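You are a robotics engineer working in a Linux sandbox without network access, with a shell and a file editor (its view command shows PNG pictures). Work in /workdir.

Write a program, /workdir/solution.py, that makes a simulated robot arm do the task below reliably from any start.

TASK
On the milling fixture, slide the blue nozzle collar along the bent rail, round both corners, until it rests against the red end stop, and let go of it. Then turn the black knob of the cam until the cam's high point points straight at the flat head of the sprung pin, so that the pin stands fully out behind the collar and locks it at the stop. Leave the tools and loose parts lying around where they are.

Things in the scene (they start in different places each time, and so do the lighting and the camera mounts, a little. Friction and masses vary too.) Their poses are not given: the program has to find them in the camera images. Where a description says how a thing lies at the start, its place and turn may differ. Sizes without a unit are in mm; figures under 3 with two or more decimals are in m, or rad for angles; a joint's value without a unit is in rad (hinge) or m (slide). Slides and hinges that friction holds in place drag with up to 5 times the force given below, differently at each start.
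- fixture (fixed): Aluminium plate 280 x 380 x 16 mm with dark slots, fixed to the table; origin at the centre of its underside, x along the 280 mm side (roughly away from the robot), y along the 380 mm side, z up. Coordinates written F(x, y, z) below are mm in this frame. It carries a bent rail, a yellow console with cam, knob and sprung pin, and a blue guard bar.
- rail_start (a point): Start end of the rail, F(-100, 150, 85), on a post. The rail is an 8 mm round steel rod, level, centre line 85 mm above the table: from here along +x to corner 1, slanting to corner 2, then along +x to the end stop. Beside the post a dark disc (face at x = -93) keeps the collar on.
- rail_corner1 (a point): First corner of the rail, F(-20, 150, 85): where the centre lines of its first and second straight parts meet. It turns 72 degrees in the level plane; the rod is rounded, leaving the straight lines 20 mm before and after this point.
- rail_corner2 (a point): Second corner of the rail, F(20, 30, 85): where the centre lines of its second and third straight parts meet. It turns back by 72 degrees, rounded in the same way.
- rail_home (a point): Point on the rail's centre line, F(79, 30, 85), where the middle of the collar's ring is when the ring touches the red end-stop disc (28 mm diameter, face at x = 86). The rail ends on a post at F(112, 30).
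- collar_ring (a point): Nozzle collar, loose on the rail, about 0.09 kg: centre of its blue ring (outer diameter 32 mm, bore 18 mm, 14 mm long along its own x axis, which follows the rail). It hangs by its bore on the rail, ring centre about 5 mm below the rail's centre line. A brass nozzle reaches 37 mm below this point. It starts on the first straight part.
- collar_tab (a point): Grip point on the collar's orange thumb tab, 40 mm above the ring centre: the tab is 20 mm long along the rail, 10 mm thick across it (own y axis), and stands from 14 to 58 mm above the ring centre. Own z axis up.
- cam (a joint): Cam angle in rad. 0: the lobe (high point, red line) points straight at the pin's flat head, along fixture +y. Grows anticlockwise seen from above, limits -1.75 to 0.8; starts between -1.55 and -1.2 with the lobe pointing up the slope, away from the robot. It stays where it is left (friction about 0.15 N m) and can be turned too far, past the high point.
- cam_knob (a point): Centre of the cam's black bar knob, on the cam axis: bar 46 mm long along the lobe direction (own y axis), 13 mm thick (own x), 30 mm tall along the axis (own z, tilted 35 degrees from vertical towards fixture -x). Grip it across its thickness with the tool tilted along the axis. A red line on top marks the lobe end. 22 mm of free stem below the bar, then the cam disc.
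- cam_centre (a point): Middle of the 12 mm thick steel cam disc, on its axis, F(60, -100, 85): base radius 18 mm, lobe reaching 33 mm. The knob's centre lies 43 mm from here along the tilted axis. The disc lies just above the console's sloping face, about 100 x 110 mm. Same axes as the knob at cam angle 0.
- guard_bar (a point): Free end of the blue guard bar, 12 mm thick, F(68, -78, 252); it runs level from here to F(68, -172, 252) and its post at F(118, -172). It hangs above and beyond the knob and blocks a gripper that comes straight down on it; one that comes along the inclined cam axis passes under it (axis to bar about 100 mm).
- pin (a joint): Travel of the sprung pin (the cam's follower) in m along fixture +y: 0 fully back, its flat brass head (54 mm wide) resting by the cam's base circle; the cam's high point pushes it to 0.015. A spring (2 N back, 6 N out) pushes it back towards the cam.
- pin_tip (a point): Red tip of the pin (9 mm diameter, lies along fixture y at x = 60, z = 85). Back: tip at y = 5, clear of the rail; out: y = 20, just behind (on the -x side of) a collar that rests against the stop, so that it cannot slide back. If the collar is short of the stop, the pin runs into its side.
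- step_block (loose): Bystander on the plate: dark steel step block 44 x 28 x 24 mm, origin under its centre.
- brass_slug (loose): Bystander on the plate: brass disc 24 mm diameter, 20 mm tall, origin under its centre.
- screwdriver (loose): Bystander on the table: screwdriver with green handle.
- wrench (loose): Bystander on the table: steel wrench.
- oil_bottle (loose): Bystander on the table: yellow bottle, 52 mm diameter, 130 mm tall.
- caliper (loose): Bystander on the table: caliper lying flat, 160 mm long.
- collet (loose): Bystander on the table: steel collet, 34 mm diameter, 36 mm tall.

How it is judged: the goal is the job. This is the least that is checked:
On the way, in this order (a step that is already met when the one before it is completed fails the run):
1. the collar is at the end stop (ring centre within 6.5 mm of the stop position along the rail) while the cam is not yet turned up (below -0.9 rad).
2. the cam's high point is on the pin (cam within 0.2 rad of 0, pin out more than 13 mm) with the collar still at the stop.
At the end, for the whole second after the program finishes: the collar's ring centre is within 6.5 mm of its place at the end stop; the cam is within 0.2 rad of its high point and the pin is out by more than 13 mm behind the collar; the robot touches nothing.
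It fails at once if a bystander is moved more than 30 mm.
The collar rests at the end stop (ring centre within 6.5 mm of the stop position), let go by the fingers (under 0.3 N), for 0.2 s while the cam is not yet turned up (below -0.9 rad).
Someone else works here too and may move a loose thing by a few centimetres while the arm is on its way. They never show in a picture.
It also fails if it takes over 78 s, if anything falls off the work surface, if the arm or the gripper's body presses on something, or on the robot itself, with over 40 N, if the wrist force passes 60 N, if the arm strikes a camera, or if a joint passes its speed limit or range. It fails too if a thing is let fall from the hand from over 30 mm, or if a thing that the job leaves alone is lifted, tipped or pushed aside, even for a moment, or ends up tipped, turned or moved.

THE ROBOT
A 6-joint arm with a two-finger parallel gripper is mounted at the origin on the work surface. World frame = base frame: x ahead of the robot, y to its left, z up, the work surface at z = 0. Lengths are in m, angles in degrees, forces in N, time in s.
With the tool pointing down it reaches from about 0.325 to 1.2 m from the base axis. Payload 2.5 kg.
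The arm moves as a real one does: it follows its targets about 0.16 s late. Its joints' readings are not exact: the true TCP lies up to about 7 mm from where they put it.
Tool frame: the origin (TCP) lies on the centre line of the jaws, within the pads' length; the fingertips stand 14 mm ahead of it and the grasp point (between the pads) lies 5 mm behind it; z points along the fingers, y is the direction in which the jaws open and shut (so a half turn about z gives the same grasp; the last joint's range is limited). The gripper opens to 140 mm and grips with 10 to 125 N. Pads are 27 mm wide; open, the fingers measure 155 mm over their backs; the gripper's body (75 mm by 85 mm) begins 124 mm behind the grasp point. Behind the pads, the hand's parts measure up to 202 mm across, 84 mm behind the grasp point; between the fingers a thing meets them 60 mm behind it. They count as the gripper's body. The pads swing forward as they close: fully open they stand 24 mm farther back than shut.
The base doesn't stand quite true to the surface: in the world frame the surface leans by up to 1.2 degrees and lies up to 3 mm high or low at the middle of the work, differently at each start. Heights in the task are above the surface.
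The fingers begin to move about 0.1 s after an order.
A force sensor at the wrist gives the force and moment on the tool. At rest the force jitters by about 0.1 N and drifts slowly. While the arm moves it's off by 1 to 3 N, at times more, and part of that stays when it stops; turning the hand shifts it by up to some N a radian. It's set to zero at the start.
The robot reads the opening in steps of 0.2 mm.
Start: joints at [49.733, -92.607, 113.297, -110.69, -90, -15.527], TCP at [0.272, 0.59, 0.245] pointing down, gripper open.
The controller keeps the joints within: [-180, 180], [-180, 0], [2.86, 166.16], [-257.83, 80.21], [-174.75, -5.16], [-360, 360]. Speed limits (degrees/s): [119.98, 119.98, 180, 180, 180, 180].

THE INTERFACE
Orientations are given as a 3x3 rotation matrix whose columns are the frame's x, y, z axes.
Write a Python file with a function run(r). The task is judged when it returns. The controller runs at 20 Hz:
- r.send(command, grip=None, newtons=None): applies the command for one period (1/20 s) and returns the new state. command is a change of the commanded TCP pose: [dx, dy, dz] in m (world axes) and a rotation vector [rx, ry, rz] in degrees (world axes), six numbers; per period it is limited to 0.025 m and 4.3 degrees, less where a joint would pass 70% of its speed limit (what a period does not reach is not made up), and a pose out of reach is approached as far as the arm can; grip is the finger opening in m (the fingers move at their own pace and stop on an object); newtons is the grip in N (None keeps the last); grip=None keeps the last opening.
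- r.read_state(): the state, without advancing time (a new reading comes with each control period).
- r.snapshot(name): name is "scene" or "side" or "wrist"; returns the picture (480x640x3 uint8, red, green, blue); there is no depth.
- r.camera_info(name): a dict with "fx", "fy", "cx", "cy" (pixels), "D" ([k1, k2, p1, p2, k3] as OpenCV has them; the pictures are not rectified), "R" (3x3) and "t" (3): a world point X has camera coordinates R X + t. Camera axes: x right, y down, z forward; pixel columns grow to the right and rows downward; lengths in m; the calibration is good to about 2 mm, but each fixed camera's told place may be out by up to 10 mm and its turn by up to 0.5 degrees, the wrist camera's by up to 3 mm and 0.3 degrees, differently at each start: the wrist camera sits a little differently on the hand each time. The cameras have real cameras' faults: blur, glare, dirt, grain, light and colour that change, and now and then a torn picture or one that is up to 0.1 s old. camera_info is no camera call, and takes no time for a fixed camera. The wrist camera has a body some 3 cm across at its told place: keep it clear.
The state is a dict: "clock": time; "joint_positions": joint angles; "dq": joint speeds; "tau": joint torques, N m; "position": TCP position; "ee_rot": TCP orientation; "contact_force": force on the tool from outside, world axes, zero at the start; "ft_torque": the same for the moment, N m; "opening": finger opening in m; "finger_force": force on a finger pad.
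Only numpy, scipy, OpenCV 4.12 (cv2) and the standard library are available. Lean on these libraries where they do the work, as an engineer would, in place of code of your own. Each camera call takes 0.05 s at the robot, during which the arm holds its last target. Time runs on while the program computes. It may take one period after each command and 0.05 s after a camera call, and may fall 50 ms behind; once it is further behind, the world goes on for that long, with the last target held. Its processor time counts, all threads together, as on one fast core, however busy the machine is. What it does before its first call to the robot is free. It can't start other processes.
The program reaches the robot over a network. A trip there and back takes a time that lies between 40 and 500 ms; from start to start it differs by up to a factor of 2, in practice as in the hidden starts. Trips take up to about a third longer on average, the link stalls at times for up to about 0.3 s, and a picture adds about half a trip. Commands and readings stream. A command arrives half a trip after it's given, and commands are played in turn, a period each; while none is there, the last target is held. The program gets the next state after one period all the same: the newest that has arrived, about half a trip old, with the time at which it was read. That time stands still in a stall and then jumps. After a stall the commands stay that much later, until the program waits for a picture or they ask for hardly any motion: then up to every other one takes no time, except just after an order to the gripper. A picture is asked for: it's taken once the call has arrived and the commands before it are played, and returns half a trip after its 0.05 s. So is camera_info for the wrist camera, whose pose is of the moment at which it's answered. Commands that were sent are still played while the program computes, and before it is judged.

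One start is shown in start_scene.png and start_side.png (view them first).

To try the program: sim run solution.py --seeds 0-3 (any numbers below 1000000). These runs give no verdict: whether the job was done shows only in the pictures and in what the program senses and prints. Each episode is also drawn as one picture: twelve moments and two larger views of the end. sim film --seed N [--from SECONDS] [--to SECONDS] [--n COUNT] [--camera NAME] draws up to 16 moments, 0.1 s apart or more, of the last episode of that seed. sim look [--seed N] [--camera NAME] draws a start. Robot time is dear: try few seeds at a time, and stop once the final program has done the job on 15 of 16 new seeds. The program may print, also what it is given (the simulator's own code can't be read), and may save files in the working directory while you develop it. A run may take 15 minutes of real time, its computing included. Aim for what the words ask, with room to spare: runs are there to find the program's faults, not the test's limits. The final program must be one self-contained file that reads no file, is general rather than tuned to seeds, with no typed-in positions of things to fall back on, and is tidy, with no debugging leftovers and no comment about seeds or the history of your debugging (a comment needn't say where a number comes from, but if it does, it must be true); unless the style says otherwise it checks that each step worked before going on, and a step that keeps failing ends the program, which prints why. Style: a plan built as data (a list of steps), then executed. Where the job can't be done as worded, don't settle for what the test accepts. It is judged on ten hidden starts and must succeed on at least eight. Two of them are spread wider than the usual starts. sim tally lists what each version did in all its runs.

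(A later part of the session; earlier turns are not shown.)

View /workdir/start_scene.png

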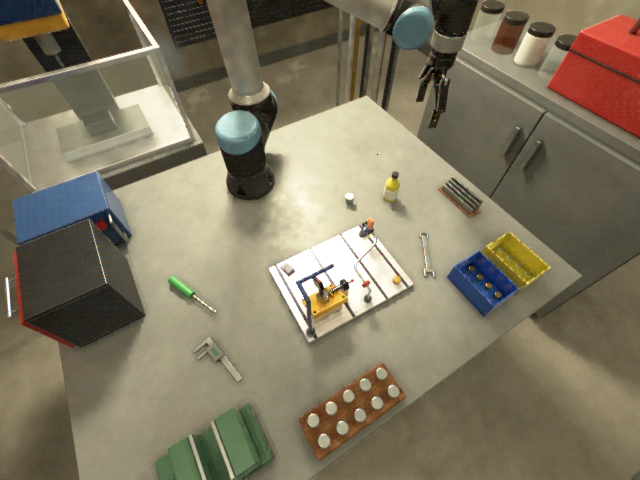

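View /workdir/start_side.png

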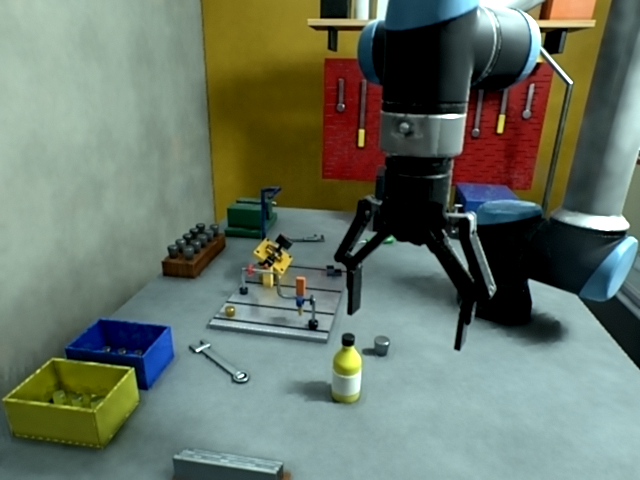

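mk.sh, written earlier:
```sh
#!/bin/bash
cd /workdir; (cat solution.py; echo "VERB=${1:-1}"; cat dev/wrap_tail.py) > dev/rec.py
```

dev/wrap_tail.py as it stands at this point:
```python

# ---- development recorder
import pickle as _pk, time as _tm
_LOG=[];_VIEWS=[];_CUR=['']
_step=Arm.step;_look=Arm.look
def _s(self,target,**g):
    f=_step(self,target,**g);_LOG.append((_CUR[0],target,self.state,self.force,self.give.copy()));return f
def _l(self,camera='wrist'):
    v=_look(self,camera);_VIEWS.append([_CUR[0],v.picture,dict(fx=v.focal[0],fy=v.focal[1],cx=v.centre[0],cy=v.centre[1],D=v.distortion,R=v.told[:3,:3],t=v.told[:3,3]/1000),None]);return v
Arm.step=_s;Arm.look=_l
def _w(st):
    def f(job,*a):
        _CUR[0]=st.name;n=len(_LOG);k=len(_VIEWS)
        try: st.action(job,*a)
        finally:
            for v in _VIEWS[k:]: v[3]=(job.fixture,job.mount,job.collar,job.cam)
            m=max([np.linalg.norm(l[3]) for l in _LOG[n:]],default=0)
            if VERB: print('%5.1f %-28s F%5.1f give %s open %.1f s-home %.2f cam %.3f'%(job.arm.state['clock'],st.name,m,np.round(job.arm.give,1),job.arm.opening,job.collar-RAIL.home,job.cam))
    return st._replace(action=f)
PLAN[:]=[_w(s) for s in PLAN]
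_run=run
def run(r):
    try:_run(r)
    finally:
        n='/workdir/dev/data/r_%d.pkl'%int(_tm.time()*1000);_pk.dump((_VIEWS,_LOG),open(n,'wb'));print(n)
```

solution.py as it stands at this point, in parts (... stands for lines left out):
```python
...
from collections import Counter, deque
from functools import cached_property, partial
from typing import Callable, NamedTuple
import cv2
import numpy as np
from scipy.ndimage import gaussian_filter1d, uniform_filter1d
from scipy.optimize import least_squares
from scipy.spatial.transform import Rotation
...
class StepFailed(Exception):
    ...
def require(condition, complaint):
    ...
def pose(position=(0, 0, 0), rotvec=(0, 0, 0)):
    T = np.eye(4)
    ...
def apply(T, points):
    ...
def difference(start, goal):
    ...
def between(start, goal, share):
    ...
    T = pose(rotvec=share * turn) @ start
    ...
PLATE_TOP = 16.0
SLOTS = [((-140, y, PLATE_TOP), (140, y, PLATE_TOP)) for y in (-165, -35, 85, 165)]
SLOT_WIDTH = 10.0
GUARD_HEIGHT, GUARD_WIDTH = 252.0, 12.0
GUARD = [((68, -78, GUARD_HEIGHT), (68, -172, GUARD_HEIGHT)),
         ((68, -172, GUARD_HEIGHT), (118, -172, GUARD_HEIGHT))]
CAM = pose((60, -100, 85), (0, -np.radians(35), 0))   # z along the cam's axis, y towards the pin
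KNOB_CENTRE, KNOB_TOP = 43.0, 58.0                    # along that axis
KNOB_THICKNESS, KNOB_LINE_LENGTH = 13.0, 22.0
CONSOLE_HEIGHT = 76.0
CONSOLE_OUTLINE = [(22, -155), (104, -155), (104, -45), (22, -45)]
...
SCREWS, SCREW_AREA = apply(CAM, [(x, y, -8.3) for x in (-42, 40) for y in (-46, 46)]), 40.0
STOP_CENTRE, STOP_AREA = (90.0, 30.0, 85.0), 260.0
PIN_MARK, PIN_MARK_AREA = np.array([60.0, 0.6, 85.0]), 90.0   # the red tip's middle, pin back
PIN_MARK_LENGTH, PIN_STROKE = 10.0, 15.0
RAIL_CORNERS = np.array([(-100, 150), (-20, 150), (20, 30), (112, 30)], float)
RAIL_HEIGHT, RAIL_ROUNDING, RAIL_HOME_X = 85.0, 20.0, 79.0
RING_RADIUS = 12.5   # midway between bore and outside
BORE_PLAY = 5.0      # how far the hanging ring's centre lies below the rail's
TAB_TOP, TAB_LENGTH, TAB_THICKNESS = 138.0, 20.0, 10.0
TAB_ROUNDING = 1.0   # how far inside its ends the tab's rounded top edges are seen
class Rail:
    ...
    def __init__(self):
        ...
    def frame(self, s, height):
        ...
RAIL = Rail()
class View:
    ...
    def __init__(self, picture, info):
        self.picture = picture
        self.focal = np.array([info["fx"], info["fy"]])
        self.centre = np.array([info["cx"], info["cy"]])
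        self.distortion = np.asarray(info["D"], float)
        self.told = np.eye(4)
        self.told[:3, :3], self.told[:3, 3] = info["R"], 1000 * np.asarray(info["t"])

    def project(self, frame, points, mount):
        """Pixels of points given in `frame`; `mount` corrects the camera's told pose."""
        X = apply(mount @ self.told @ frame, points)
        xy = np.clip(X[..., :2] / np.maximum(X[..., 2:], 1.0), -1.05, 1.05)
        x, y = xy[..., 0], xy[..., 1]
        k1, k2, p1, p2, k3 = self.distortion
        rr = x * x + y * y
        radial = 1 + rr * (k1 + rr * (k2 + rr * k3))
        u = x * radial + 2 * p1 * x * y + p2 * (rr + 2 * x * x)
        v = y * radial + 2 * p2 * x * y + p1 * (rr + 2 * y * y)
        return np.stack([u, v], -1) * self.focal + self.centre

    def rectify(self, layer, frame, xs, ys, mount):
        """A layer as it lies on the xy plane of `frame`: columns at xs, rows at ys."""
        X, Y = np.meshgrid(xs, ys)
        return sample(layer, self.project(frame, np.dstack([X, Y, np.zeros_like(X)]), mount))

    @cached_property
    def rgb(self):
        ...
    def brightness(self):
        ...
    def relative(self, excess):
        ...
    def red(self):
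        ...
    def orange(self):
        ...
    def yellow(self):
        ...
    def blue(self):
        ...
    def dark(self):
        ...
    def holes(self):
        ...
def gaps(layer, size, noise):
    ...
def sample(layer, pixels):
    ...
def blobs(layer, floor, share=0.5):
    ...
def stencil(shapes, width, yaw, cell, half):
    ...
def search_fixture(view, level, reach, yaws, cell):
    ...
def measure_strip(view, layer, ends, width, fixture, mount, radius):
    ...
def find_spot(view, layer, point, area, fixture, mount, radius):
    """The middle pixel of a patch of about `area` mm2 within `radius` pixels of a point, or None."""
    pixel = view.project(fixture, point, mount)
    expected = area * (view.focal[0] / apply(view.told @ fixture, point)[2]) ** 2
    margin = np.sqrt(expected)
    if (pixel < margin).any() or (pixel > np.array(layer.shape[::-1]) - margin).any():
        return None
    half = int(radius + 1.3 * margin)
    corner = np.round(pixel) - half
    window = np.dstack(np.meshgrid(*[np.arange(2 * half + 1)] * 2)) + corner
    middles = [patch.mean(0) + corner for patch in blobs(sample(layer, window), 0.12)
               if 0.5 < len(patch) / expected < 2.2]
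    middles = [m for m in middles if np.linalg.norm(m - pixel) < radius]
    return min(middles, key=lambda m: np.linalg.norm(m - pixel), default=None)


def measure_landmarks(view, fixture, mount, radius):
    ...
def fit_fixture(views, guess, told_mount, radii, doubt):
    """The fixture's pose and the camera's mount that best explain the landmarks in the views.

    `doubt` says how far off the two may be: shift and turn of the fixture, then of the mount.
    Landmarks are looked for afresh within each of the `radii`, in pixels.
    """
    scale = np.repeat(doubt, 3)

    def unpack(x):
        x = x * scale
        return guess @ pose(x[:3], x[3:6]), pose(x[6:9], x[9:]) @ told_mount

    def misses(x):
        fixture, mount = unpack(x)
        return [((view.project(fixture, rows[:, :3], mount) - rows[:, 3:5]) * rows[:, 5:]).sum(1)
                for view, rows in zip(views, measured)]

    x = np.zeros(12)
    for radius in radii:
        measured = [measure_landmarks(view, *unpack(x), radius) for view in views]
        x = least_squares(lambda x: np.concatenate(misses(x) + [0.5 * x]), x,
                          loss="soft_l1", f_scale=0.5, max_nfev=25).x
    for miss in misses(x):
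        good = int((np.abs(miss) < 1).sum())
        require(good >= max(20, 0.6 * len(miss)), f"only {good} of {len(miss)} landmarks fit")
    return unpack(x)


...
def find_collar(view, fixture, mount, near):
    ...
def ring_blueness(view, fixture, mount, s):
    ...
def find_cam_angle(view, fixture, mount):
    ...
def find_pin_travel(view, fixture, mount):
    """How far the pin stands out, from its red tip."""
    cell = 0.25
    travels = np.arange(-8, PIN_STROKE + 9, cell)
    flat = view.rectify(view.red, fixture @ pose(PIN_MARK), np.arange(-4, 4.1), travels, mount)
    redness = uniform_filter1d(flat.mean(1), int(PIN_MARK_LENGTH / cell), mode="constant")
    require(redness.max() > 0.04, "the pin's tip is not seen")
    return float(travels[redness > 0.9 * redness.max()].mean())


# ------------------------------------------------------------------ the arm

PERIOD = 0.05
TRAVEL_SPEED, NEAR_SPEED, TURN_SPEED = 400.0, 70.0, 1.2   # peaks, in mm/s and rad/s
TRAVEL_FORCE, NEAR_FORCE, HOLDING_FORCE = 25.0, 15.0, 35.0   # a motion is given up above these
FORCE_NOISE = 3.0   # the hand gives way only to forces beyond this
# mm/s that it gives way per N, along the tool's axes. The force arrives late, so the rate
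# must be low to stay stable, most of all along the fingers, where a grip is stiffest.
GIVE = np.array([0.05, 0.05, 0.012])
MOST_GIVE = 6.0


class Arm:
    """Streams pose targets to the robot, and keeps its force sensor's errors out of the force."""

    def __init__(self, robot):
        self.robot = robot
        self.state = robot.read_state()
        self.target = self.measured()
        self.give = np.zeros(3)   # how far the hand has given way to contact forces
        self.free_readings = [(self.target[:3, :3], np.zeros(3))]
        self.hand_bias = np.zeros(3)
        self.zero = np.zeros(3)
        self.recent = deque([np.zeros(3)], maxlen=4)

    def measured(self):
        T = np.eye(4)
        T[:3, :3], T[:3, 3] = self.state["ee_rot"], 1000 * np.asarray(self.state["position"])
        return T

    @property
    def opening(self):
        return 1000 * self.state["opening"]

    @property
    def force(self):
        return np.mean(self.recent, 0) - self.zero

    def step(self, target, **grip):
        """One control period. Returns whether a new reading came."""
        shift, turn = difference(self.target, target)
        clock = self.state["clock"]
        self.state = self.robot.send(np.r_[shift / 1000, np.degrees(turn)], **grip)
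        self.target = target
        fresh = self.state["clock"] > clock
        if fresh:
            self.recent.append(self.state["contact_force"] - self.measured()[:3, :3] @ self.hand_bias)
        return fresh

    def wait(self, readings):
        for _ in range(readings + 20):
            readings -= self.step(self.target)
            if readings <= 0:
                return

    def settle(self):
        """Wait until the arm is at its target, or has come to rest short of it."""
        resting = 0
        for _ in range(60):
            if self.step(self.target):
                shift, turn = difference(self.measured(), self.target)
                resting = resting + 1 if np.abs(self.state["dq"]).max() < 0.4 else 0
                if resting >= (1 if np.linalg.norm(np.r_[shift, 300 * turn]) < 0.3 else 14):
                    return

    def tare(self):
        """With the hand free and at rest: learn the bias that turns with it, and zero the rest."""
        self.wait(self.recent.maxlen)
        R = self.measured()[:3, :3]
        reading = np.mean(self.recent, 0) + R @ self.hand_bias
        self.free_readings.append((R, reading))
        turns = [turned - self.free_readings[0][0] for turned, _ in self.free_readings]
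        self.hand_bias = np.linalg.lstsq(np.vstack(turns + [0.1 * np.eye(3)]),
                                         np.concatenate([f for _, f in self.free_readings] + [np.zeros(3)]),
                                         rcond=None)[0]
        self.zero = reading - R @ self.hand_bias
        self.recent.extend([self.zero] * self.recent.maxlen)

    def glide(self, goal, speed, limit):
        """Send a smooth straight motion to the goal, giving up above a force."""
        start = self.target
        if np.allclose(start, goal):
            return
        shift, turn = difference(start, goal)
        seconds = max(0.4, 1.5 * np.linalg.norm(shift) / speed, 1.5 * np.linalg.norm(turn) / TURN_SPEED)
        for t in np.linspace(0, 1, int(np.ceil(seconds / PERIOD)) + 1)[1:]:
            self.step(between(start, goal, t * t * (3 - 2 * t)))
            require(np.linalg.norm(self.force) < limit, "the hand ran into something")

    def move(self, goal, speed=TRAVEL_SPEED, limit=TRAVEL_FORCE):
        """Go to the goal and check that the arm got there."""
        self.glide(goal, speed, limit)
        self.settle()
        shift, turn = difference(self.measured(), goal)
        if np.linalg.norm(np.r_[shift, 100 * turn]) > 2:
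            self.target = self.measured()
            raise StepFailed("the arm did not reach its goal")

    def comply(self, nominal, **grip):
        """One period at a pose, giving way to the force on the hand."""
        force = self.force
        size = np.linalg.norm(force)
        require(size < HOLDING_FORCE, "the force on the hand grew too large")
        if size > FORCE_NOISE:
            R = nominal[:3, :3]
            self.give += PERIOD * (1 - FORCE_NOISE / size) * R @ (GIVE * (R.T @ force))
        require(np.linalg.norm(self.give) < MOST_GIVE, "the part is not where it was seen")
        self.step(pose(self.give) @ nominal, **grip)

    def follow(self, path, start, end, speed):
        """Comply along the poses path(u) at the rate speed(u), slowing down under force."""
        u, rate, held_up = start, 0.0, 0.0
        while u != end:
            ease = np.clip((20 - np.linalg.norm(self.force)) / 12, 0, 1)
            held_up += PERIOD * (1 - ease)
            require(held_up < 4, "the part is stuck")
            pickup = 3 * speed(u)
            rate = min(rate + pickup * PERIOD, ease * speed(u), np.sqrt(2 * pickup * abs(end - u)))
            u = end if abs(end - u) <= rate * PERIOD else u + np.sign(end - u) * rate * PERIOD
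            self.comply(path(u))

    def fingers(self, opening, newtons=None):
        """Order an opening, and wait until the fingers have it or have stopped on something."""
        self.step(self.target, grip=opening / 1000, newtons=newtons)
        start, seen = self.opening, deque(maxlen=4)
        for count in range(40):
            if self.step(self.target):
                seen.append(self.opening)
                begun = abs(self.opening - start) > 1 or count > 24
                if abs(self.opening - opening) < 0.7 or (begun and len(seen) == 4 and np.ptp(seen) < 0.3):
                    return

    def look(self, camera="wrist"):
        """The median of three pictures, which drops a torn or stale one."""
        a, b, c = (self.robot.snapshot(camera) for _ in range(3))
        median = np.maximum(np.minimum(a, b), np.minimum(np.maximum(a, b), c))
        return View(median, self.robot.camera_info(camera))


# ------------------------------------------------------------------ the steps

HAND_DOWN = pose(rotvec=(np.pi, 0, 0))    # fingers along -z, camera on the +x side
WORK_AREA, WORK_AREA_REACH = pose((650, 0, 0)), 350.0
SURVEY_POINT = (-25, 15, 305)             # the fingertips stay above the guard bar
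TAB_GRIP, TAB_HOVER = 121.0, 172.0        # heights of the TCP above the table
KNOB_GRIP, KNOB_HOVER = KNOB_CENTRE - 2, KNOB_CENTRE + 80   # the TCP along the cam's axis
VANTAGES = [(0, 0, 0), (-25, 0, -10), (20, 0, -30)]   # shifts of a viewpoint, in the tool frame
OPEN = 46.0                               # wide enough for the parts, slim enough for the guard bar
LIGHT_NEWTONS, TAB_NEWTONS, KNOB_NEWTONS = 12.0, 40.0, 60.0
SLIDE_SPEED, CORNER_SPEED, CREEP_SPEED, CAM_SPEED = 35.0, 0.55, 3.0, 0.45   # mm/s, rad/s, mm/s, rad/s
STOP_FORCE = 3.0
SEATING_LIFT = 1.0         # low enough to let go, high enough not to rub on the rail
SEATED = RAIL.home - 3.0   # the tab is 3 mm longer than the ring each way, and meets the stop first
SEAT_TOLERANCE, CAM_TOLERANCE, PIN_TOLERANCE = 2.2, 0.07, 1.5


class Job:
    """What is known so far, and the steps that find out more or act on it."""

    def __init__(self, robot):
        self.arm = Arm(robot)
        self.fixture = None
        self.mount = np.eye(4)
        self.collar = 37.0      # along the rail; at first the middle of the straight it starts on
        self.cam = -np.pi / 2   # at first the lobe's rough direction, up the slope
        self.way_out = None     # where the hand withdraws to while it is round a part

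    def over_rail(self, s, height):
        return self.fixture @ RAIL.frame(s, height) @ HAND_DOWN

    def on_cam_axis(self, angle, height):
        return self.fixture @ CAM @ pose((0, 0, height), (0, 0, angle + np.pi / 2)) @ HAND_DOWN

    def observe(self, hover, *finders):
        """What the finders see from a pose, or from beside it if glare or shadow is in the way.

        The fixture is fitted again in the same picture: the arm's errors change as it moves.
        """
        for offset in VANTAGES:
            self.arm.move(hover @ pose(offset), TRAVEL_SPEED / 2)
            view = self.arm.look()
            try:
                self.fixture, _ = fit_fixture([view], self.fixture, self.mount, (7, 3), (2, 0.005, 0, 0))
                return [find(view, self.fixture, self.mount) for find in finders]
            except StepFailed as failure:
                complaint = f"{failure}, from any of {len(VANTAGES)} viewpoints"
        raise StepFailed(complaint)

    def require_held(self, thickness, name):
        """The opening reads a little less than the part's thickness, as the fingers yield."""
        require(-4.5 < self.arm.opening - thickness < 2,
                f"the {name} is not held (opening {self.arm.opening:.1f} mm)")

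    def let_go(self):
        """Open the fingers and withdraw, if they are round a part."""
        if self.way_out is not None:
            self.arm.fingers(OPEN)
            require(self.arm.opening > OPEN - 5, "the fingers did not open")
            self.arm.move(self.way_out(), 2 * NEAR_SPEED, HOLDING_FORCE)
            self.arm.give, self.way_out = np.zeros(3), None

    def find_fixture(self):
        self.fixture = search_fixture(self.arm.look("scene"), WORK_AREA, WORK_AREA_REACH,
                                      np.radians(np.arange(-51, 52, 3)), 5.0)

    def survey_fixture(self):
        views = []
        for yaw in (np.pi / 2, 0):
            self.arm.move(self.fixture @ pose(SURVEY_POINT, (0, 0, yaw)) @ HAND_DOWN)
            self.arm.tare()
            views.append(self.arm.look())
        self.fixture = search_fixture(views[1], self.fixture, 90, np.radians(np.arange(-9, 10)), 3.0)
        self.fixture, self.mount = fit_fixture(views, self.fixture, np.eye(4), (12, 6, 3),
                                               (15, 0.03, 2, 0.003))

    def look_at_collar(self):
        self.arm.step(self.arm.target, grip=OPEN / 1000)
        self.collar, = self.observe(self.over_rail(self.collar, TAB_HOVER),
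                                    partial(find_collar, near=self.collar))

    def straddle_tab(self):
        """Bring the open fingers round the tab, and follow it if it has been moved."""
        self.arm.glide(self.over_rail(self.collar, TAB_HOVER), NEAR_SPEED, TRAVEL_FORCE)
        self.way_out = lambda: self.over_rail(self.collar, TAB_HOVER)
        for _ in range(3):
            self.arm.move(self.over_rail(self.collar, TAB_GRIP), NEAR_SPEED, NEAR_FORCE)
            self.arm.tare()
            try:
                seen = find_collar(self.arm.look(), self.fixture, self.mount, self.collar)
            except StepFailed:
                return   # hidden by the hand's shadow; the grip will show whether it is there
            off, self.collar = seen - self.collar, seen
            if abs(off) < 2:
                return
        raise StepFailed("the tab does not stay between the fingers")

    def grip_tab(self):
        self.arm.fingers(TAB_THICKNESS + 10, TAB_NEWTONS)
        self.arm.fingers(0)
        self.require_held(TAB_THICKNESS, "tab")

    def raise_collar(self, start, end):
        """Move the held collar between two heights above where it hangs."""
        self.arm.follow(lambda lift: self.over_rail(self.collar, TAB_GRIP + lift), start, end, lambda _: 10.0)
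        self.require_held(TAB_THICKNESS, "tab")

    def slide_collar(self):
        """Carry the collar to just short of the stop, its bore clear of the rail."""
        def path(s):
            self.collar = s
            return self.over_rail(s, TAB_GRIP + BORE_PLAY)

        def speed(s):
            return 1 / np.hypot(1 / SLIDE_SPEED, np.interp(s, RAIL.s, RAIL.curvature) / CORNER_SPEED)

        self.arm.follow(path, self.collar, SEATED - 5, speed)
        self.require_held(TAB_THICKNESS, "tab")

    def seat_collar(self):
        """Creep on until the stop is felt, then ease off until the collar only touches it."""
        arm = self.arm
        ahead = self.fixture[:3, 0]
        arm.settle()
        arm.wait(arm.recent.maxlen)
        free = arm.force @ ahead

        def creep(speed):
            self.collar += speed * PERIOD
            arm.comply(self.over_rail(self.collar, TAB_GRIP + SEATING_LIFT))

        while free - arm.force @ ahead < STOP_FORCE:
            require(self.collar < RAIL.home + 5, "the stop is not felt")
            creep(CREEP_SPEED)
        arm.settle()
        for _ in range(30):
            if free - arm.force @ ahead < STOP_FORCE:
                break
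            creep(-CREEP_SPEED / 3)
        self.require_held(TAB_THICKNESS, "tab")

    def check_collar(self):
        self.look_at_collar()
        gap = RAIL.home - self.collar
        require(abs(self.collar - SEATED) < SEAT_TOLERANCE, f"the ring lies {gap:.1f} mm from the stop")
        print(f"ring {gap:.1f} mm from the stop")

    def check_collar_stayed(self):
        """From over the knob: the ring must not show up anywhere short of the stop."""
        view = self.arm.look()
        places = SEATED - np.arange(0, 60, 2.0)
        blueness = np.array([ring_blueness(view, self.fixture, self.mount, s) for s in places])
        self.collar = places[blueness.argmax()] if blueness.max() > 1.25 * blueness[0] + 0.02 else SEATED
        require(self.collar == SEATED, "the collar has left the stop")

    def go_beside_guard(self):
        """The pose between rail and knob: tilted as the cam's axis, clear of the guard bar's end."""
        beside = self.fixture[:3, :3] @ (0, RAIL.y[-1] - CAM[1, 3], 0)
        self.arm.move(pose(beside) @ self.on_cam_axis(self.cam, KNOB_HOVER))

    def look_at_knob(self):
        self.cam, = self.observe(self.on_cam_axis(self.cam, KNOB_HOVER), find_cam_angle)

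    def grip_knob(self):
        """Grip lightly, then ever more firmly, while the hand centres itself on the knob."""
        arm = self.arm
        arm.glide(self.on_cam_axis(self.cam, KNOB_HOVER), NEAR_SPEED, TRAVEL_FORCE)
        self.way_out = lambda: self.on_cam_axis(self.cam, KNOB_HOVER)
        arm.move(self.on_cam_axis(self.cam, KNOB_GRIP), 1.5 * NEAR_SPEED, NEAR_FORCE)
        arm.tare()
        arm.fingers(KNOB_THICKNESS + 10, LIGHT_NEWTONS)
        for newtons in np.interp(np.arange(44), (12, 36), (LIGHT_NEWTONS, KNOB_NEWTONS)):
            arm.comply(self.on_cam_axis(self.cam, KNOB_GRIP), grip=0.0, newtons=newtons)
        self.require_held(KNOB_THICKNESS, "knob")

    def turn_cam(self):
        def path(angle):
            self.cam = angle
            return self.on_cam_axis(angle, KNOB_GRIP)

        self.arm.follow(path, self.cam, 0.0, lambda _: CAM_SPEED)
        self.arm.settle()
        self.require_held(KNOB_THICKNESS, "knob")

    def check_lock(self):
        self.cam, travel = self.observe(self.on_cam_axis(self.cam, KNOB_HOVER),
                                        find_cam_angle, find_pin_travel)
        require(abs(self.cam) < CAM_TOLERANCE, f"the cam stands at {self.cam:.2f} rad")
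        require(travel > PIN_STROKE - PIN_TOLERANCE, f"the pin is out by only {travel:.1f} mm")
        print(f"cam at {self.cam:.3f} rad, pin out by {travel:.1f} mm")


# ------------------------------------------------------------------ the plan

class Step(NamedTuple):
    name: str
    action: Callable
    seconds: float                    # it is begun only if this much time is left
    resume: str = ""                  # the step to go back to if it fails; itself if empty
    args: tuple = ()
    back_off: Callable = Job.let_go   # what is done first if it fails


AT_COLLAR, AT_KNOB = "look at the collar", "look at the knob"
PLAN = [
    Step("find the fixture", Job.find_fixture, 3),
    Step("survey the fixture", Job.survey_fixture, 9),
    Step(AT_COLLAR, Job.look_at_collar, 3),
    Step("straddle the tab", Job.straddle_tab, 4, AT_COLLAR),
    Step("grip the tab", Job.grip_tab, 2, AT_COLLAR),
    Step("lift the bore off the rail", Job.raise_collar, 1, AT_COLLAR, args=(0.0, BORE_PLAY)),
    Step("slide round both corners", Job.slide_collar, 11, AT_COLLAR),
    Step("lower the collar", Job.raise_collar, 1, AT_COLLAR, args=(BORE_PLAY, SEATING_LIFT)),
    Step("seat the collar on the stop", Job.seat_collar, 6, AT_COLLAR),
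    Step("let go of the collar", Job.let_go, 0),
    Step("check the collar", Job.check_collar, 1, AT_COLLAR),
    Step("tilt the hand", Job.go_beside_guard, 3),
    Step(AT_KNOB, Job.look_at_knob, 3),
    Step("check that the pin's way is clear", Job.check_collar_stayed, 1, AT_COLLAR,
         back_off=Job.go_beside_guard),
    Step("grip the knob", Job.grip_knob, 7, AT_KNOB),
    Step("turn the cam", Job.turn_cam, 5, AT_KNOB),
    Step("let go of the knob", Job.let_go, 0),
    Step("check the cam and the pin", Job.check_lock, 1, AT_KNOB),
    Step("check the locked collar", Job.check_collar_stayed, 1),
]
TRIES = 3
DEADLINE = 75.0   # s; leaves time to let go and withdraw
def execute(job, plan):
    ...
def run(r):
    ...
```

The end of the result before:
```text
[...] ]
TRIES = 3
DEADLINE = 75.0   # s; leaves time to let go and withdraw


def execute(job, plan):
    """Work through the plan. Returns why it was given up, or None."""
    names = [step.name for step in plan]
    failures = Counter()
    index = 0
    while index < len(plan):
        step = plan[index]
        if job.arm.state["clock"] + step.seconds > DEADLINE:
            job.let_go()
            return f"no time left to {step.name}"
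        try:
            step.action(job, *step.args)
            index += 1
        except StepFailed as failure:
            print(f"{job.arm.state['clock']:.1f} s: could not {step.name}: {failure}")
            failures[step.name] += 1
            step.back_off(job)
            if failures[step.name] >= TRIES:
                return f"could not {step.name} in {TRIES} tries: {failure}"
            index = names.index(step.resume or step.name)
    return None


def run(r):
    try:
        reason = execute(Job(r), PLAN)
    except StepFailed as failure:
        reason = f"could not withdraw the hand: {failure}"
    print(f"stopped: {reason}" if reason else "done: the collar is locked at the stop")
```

```bash
cd /workdir; python3 - <<'E'
s=open('solution.py').read()
def rep(a,b):
    global s
    assert s.count(a)==1,a
    s=s.replace(a,b)
def swap(a,b,new):
    global s
    i=s.index(a);j=s.index(b,i);s=s[:i]+new+s[j:]
swap('        self.focal = np.array','        self.distortion =','''        self.K = np.array([[info["fx"], 0, info["cx"]], [0, info["fy"], info["cy"]], [0, 0, 1]], float)
''')
swap('        xy = np.clip(X[','    def rectify','''        rays = np.clip(X / np.maximum(X[..., 2:], 1.0), -1.05, 1.05)   # the lens model holds no farther out
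        pixels, _ = cv2.projectPoints(rays.reshape(-1, 3), np.zeros(3), np.zeros(3), self.K, self.distortion)
        return pixels.reshape(X.shape[:-1] + (2,))

''')
rep("view.focal[0]","view.K[0, 0]")
rep('''radius) for view in views]
''','''radius) for view in views]
        require(min(map(len, measured)) >= 20, "too few of the fixture's landmarks are seen")
''')
swap('        a, b, c = (self.robot.snapshot','\n\n# ---','''        pictures = [self.robot.snapshot(camera) for _ in range(3)]
        return View(np.median(pictures, axis=0).astype(np.uint8), self.robot.camera_info(camera))
''')
swap('        self.collar = 37.0','\n    def over_rail','''        # Until the parts are seen, these two only aim the camera: at the middle of the
        # rail's first straight, and up the console's slope.
        self.collar = np.linalg.norm(RAIL_CORNERS[1] - RAIL_CORNERS[0]) / 2   # along the rail
        self.cam = -np.pi / 2
        self.way_out = None   # where the hand withdraws to while it is round a part
''')
rep('''        self.arm.follow(lambda lift: self.over_rail(self.collar, TAB_GRIP + lift), start, end, lambda _: 10.0)
''','''        self.arm.follow(lambda lift: self.over_rail(self.collar, TAB_GRIP + lift), start, end,
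                        lambda _: LIFT_SPEED)
''')
rep('''SLIDE_SPEED, CORNER_SPEED, CREEP_SPEED, CAM_SPEED = 35.0, 0.55, 3.0, 0.45   # mm/s, rad/s, mm/s, rad/s
''','''SLIDE_SPEED, LIFT_SPEED, CREEP_SPEED = 35.0, 10.0, 3.0   # mm/s
CORNER_SPEED, CAM_SPEED = 0.55, 0.45                     # rad/s
''')
open('solution.py','w').write(s)
w=open('dev/wrap_tail.py').read().replace("fx=v.focal[0],fy=v.focal[1],cx=v.centre[0],cy=v.centre[1]","fx=v.K[0,0],fy=v.K[1,1],cx=v.K[0,2],cy=v.K[1,2]")
open('dev/wrap_tail.py','w').write(w)
E
python3 dev/k.py $(ls dev/data/r_*.pkl | tail -3)
dev/mk.sh 1; cp dev/rec.py dev/inject.py; cat >> dev/inject.py <<'E'
_done=set()
def _inj(st):
    def f(job,*a):
        if st.name not in _done:
            _done.add(st.name)
            if st.name=='straddle the tab': job.collar+=22
            if st.name=='grip the knob': job.fixture=job.fixture@CAM@pose((1.5,1.5,0))@np.linalg.inv(CAM)
            if st.name=='slide round both corners':
                F0=job.fixture.copy();o=job.over_rail;s0=job.collar
                job.over_rail=lambda s,h:pose(F0[:3,:3]@np.array([-3,4,1.5])*np.clip((s-s0)/40,0,1))@o(s,h)
            if st.name=='check the collar': del job.over_rail
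        st.action(job,*a)
    return st._replace(action=f)
PLAN[:]=[_inj(s) for s in PLAN]
E
sim run dev/inject.py --seeds 9
```

```text
128840 [596.77 138.7   10.64] yaw -7 scene off [-6.77  6.3 ] mount [-0.83  1.71  0.15] ['m1.18', 'm1.38', 'few/the', 'few/the', 'few/the', '80/83', '91/94'] spots 4 6
      [63/63 s2] -227.6 -227.1 [65/69 s5] -2.5 [54/58 s3] cam -1.422 pin 0.8 ring 0.05/0.05 [38/41 s3] cam -0.003 pin 15.2
180972 [ 575.36 -128.48    3.21] yaw -9 scene off [-0.36  8.48] mount [-2.15  1.48  0.22] ['few/the', 'few/the', 'few/the', 'few/the', 'few/the', 'few/the', 'few/the', 'few/the', 'm1.40', 'm1.50', 'few/the', 'few/the', 'few/the', '82/85', '89/93'] spots 5 6
      [63/65 s2] -221.4 -220.9 [67/69 s4] -3.1 [55/61 s5] cam -1.504 pin 0.5 ring 0.22/0.22 [44/45 s3] cam -0.013 pin 15.1 ring 0.24/0.25
193142 [557.35  96.46   1.83] yaw -12 scene off [-12.35  -6.46] mount [0.16 2.94 0.36] ['few/the', 'few/the', 'few/the', 'few/the', 'few/the', 'few/the', 'few/the', 'few/the', 'm1.35', 'm1.40', 'few/the', 'few/the', 'few/the', '81/83', '91/92'] spots 4 6
      [64/67 s2] -232.6 -232.4 [53/55 s3] -3.0 [60/65 s4] cam -1.303 pin 0.4 ring 0.19/0.19 [40/46 s3] cam -0.010 pin 15.1 ring 0.20/0.20
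seed 9: ran (50.56 s, 0.83 s of it while the program computed)
  peaks (forces smoothed over 0.04 s; joint_speed as a share of its limit): {'wrist_N': 14.29, 'joint_speed': 0.42}
  printed:
      0.0 find the fixture             F  0.0 give [0. 0. 0.] open 140.1 s-home -215.63 cam -1.571
      6.5 survey the fixture           F  1.9 give [0. 0. 0.] open 140.1 s-home -215.63 cam -1.571
      9.0 look at the collar           F  1.0 give [0. 0. 0.] open 46.1 s-home -213.13 cam -1.571
     13.0 straddle the tab             F  1.0 give [0. 0. 0.] open 46.1 s-home -213.38 cam -1.571
     14.0 grip the tab                 F  3.1 give [0. 0. 0.] open 8.3 s-home -213.38 cam -1.571
     14.8 lift the bore off the rail   F  1.8 give [-0. -0.  0.] open 8.3 s-home -213.38 cam -1.571
     23.7 slide round both corners     F  2.0 give [-0. -0.  0.] open 8.3 s-home -8.00 cam -1.571
     24.3 lower the collar             F  1.5 give [-0. -0.  0.] open 8.3 s-home -8.00 cam -1.571
     29.3 seat the collar on the stop  F  7.0 give [-0.1 -0.  -0. ] open 8.3 s-home 0.30 cam -1.571
     30.6 let go of the collar         F  3.1 give [0. 0. 0.] open 46.1 s-home 0.30 cam -1.571
    ring 3.4 mm from the stop
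     31.2 check the collar             F  0.5 give [0. 0. 0.] open 46.1 s-home -3.45 cam -1.571
     33.0 tilt the hand                F  2.8 give [0. 0. 0.] open 46.1 s-home -3.45 cam -1.571
     34.4 look at the knob             F  1.3 give [0. 0. 0.] open 46.1 s-home -3.45 cam -1.508
     34.4 check that the pin's way is clear F  0.0 give [0. 0. 0.] open 46.1 s-home -3.00 cam -1.508
     39.9 grip the knob                F 14.4 give [-0.1 -0.6 -0. ] open 10.7 s-home -3.00 cam -1.508
     46.6 turn the cam                 F 14.0 give [-1.2 -0.1 -0. ] open 10.7 s-home -3.00 cam 0.000
     48.3 let go of the knob           F 12.5 give [0. 0. 0.] open 46.1 s-home -3.00 cam 0.000
    cam at -0.003 rad, pin out by 15.2 mm
     48.3 check the cam and the pin    F  0.7 give [0. 0. 0.] open 46.1 s-home -3.00 cam -0.003
     48.3 check the locked collar      F  0.0 give [0. 0. 0.] open 46.1 s-home -3.00 cam -0.003
    done: the collar is locked at the stop
    /workdir/dev/data/r_1799219676392.pkl
seed 9 drawn, picture: /workdir/pics/film_18_9.png
1 run
```

```bash
cd /workdir; sim run solution.py --seeds 100-107
```

```text
seed 100: ran (45.35 s, 1.12 s of it while the program computed)
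  peaks (forces smoothed over 0.04 s; joint_speed as a share of its limit): {'wrist_N': 10.94, 'joint_speed': 0.47}
  printed:
    ring 2.9 mm from the stop
    cam at -0.009 rad, pin out by 15.4 mm
    done: the collar is locked at the stop
seed 101: ran (46.27 s, 0.97 s of it while the program computed)
  peaks (forces smoothed over 0.04 s; joint_speed as a share of its limit): {'wrist_N': 11.67, 'joint_speed': 0.39}
  printed:
    ring 3.4 mm from the stop
    cam at -0.003 rad, pin out by 15.5 mm
    done: the collar is locked at the stop
seed 102: ran (47.43 s, 1.32 s of it while the program computed)
  peaks (forces smoothed over 0.04 s; joint_speed as a share of its limit): {'wrist_N': 12.76, 'joint_speed': 0.4}
  printed:
    ring 2.7 mm from the stop
    cam at -0.008 rad, pin out by 14.9 mm
    done: the collar is locked at the stop
seed 103: ran (46.47 s, 0.88 s of it while the program computed)
  peaks (forces smoothed over 0.04 s; joint_speed as a share of its limit): {'wrist_N': 10.97, 'joint_speed': 0.39}
  printed:
    ring 2.6 mm from the stop
    cam at -0.021 rad, pin out by 15.2 mm
    done: the collar is locked at the stop
seed 104: ran (44.68 s, 0.83 s of it while the program computed)
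  peaks (forces smoothed over 0.04 s; joint_speed as a share of its limit): {'wrist_N': 10.87, 'joint_speed': 0.45}
  printed:
    ring 2.9 mm from the stop
    cam at -0.008 rad, pin out by 14.8 mm
    done: the collar is locked at the stop
seed 105: ran (46.01 s, 1.32 s of it while the program computed)
  peaks (forces smoothed over 0.04 s; joint_speed as a share of its limit): {'wrist_N': 11.64, 'joint_speed': 0.4}
  printed:
    ring 2.6 mm from the stop
    cam at 0.004 rad, pin out by 15.1 mm
    done: the collar is locked at the stop
seed 106: ran (46.21 s, 0.84 s of it while the program computed)
  peaks (forces smoothed over 0.04 s; joint_speed as a share of its limit): {'wrist_N': 11.96, 'joint_speed': 0.42}
  printed:
    ring 3.2 mm from the stop
    cam at -0.003 rad, pin out by 15.5 mm
    done: the collar is locked at the stop
seed 107: ran (46.53 s, 0.88 s of it while the program computed)
  peaks (forces smoothed over 0.04 s; joint_speed as a share of its limit): {'wrist_N': 11.98, 'joint_speed': 0.38}
  printed:
    ring 2.6 mm from the stop
    cam at -0.002 rad, pin out by 15.2 mm
    done: the collar is locked at the stop
seed 100 drawn, picture: /workdir/pics/film_26_100.png
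seed 101 drawn, picture: /workdir/pics/film_26_101.png
seed 102 drawn, picture: /workdir/pics/film_26_102.png
seed 103 drawn, picture: /workdir/pics/film_26_103.png
seed 104 drawn, picture: /workdir/pics/film_26_104.png
seed 105 drawn, picture: /workdir/pics/film_26_105.png
seed 106 drawn, picture: /workdir/pics/film_26_106.png
seed 107 drawn, picture: /workdir/pics/film_26_107.png
8 run
```

```bash
cd /workdir; sim run solution.py --seeds 108-115
```

```text
seed 108: ran (46.28 s, 1.08 s of it while the program computed)
  peaks (forces smoothed over 0.04 s; joint_speed as a share of its limit): {'wrist_N': 12.18, 'joint_speed': 0.42}
  printed:
    ring 2.6 mm from the stop
    cam at 0.001 rad, pin out by 15.4 mm
    done: the collar is locked at the stop
seed 109: ran (46.95 s, 1.1 s of it while the program computed)
  peaks (forces smoothed over 0.04 s; joint_speed as a share of its limit): {'wrist_N': 12.39, 'joint_speed': 0.4}
  printed:
    ring 3.3 mm from the stop
    cam at -0.018 rad, pin out by 15.1 mm
    done: the collar is locked at the stop
seed 110: ran (45.43 s, 0.75 s of it while the program computed)
  peaks (forces smoothed over 0.04 s; joint_speed as a share of its limit): {'wrist_N': 10.46, 'joint_speed': 0.47}
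  printed:
    ring 2.3 mm from the stop
    cam at -0.004 rad, pin out by 14.9 mm
    done: the collar is locked at the stop
seed 111: ran (44.35 s, 0.85 s of it while the program computed)
  peaks (forces smoothed over 0.04 s; joint_speed as a share of its limit): {'wrist_N': 11.52, 'joint_speed': 0.4}
  printed:
    ring 3.5 mm from the stop
    cam at -0.007 rad, pin out by 14.2 mm
    done: the collar is locked at the stop
seed 112: ran (46.33 s, 0.76 s of it while the program computed)
  peaks (forces smoothed over 0.04 s; joint_speed as a share of its limit): {'wrist_N': 12.66, 'joint_speed': 0.42}
  printed:
    ring 2.6 mm from the stop
    cam at -0.002 rad, pin out by 15.2 mm
    done: the collar is locked at the stop
seed 113: ran (49.17 s, 1.07 s of it while the program computed)
  peaks (forces smoothed over 0.04 s; joint_speed as a share of its limit): {'wrist_N': 11.33, 'joint_speed': 0.41}
  printed:
    ring 3.2 mm from the stop
    cam at 0.002 rad, pin out by 15.6 mm
    done: the collar is locked at the stop
seed 114: ran (47.08 s, 0.72 s of it while the program computed)
  peaks (forces smoothed over 0.04 s; joint_speed as a share of its limit): {'wrist_N': 11.35, 'joint_speed': 0.39}
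  printed:
    ring 2.0 mm from the stop
    cam at -0.004 rad, pin out by 15.2 mm
    done: the collar is locked at the stop
seed 115: ran (47.92 s, 1.27 s of it while the program computed)
  peaks (forces smoothed over 0.04 s; joint_speed as a share of its limit): {'wrist_N': 13.71, 'joint_speed': 0.4}
  printed:
    ring 3.4 mm from the stop
    cam at -0.005 rad, pin out by 15.1 mm
    done: the collar is locked at the stop
seed 108 drawn, picture: /workdir/pics/film_34_108.png
seed 109 drawn, picture: /workdir/pics/film_34_109.png
seed 110 drawn, picture: /workdir/pics/film_34_110.png
seed 111 drawn, picture: /workdir/pics/film_34_111.png
seed 112 drawn, picture: /workdir/pics/film_34_112.png
seed 113 drawn, picture: /workdir/pics/film_34_113.png
seed 114 drawn, picture: /workdir/pics/film_34_114.png
seed 115 drawn, picture: /workdir/pics/film_34_115.png
8 run
```

```bash
cd /workdir; python3 - <<'E'
import cv2,glob,numpy as np
A=[];B=[]
for s in range(100,116):
    im=cv2.imread(glob.glob('pics/film_*_%d.png'%s)[0])
    a=cv2.resize(im[695:975,170:410],None,fx=1.3,fy=1.3,interpolation=cv2.INTER_CUBIC);cv2.putText(a,str(s),(4,18),0,.6,(0,255,0),2);A.append(a)
    B.append(cv2.resize(np.hstack([im[70:215,60:250],im[520:665,960:1150]]),None,fx=1.3,fy=1.3,interpolation=cv2.INTER_CUBIC))
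A+=[A[0]*0]*2
cv2.imwrite('dev/v.png',np.vstack([np.hstack(A[i:i+6]) for i in(0,6,12)]))
cv2.imwrite('dev/v2.png',np.vstack([np.hstack(B[i:i+3]+[B[0]*0]*(3-len(B[i:i+3]))) for i in range(0,16,3)]))
E
sim tally; grep -n -i -E "seed|debug|open\(" solution.py; python3 -m pyflakes solution.py 2>&1 | head -3
```

View /workdir/dev/v.png

View /workdir/dev/v2.png

```text
version 1, dev/probe0.py: 1 runs, on seeds 0; peak wrist force 0 N, highest fall 0 mm, largest shift of a thing to be left alone 0 mm
version 2, dev/probe1.py: 1 runs, on seeds 0; peak wrist force 2 N, highest fall 0 mm, largest shift of a thing to be left alone 0 mm
version 3, dev/probe2.py: 5 runs, on seeds 1-5; peak wrist force 3 N, highest fall 0 mm, largest shift of a thing to be left alone 0 mm
version 4, dev/rec.py: 2 runs, on seeds 0-1; peak wrist force 62 N, highest fall 0 mm, largest shift of a thing to be left alone 0 mm
version 5, dev/rec.py: 2 runs, on seeds 0-1; peak wrist force 11 N, highest fall 0 mm, largest shift of a thing to be left alone 0 mm
version 6, dev/rec.py: 6 runs, on seeds 6-11; peak wrist force 22 N, highest fall 0 mm, largest shift of a thing to be left alone 0 mm
version 7, dev/inject.py: 1 runs, on seeds 9; peak wrist force 14 N, highest fall 0 mm, largest shift of a thing to be left alone 0 mm
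version 8, solution.py as it stands: 16 runs, on seeds 100-115; peak wrist force 14 N, highest fall 0 mm, largest shift of a thing to be left alone 0 mm
```

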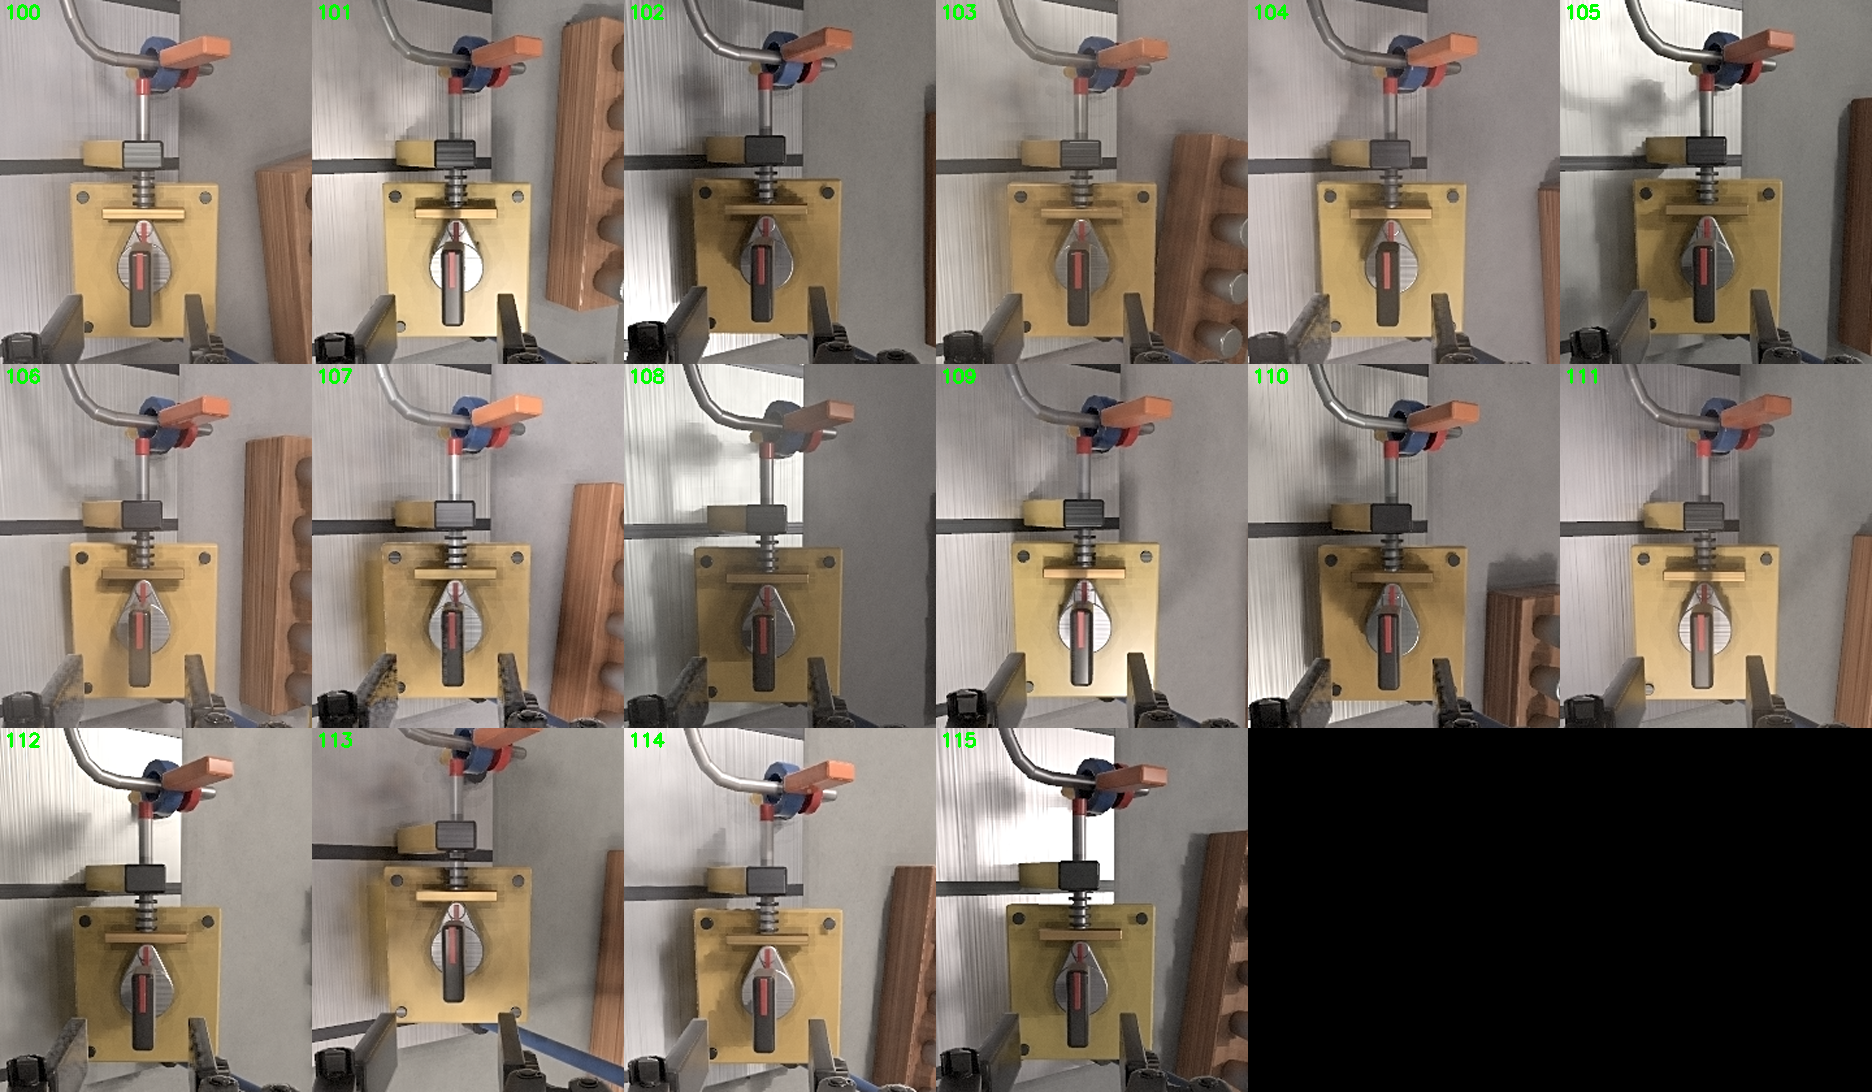

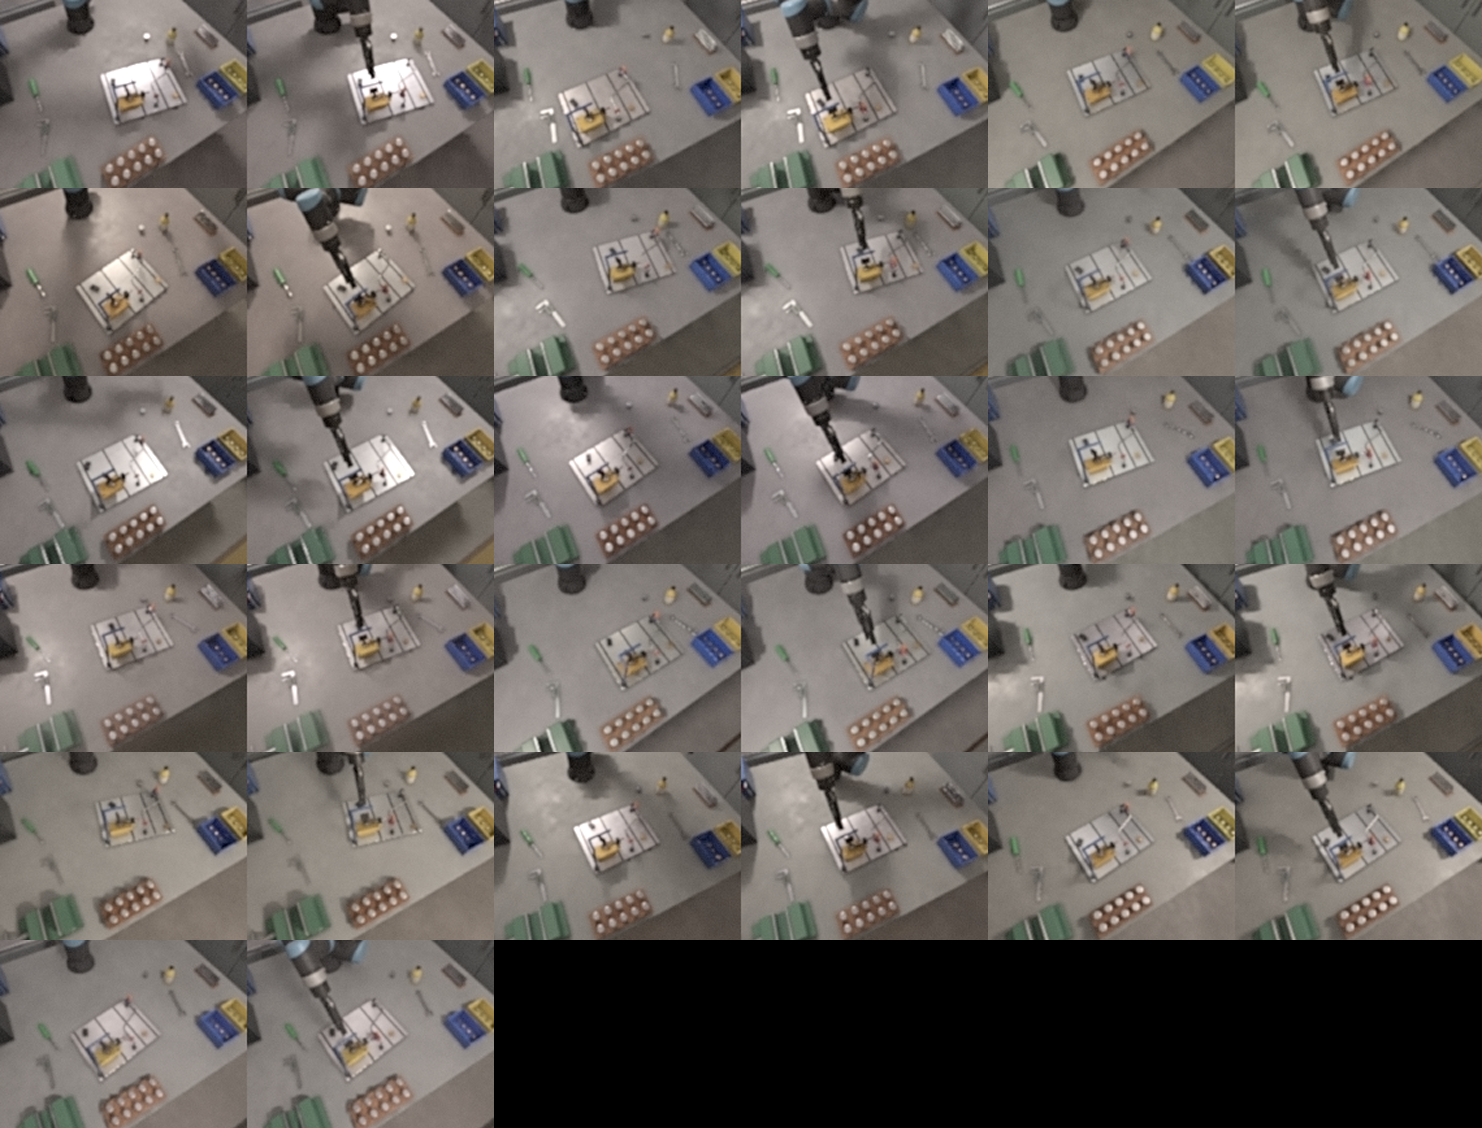

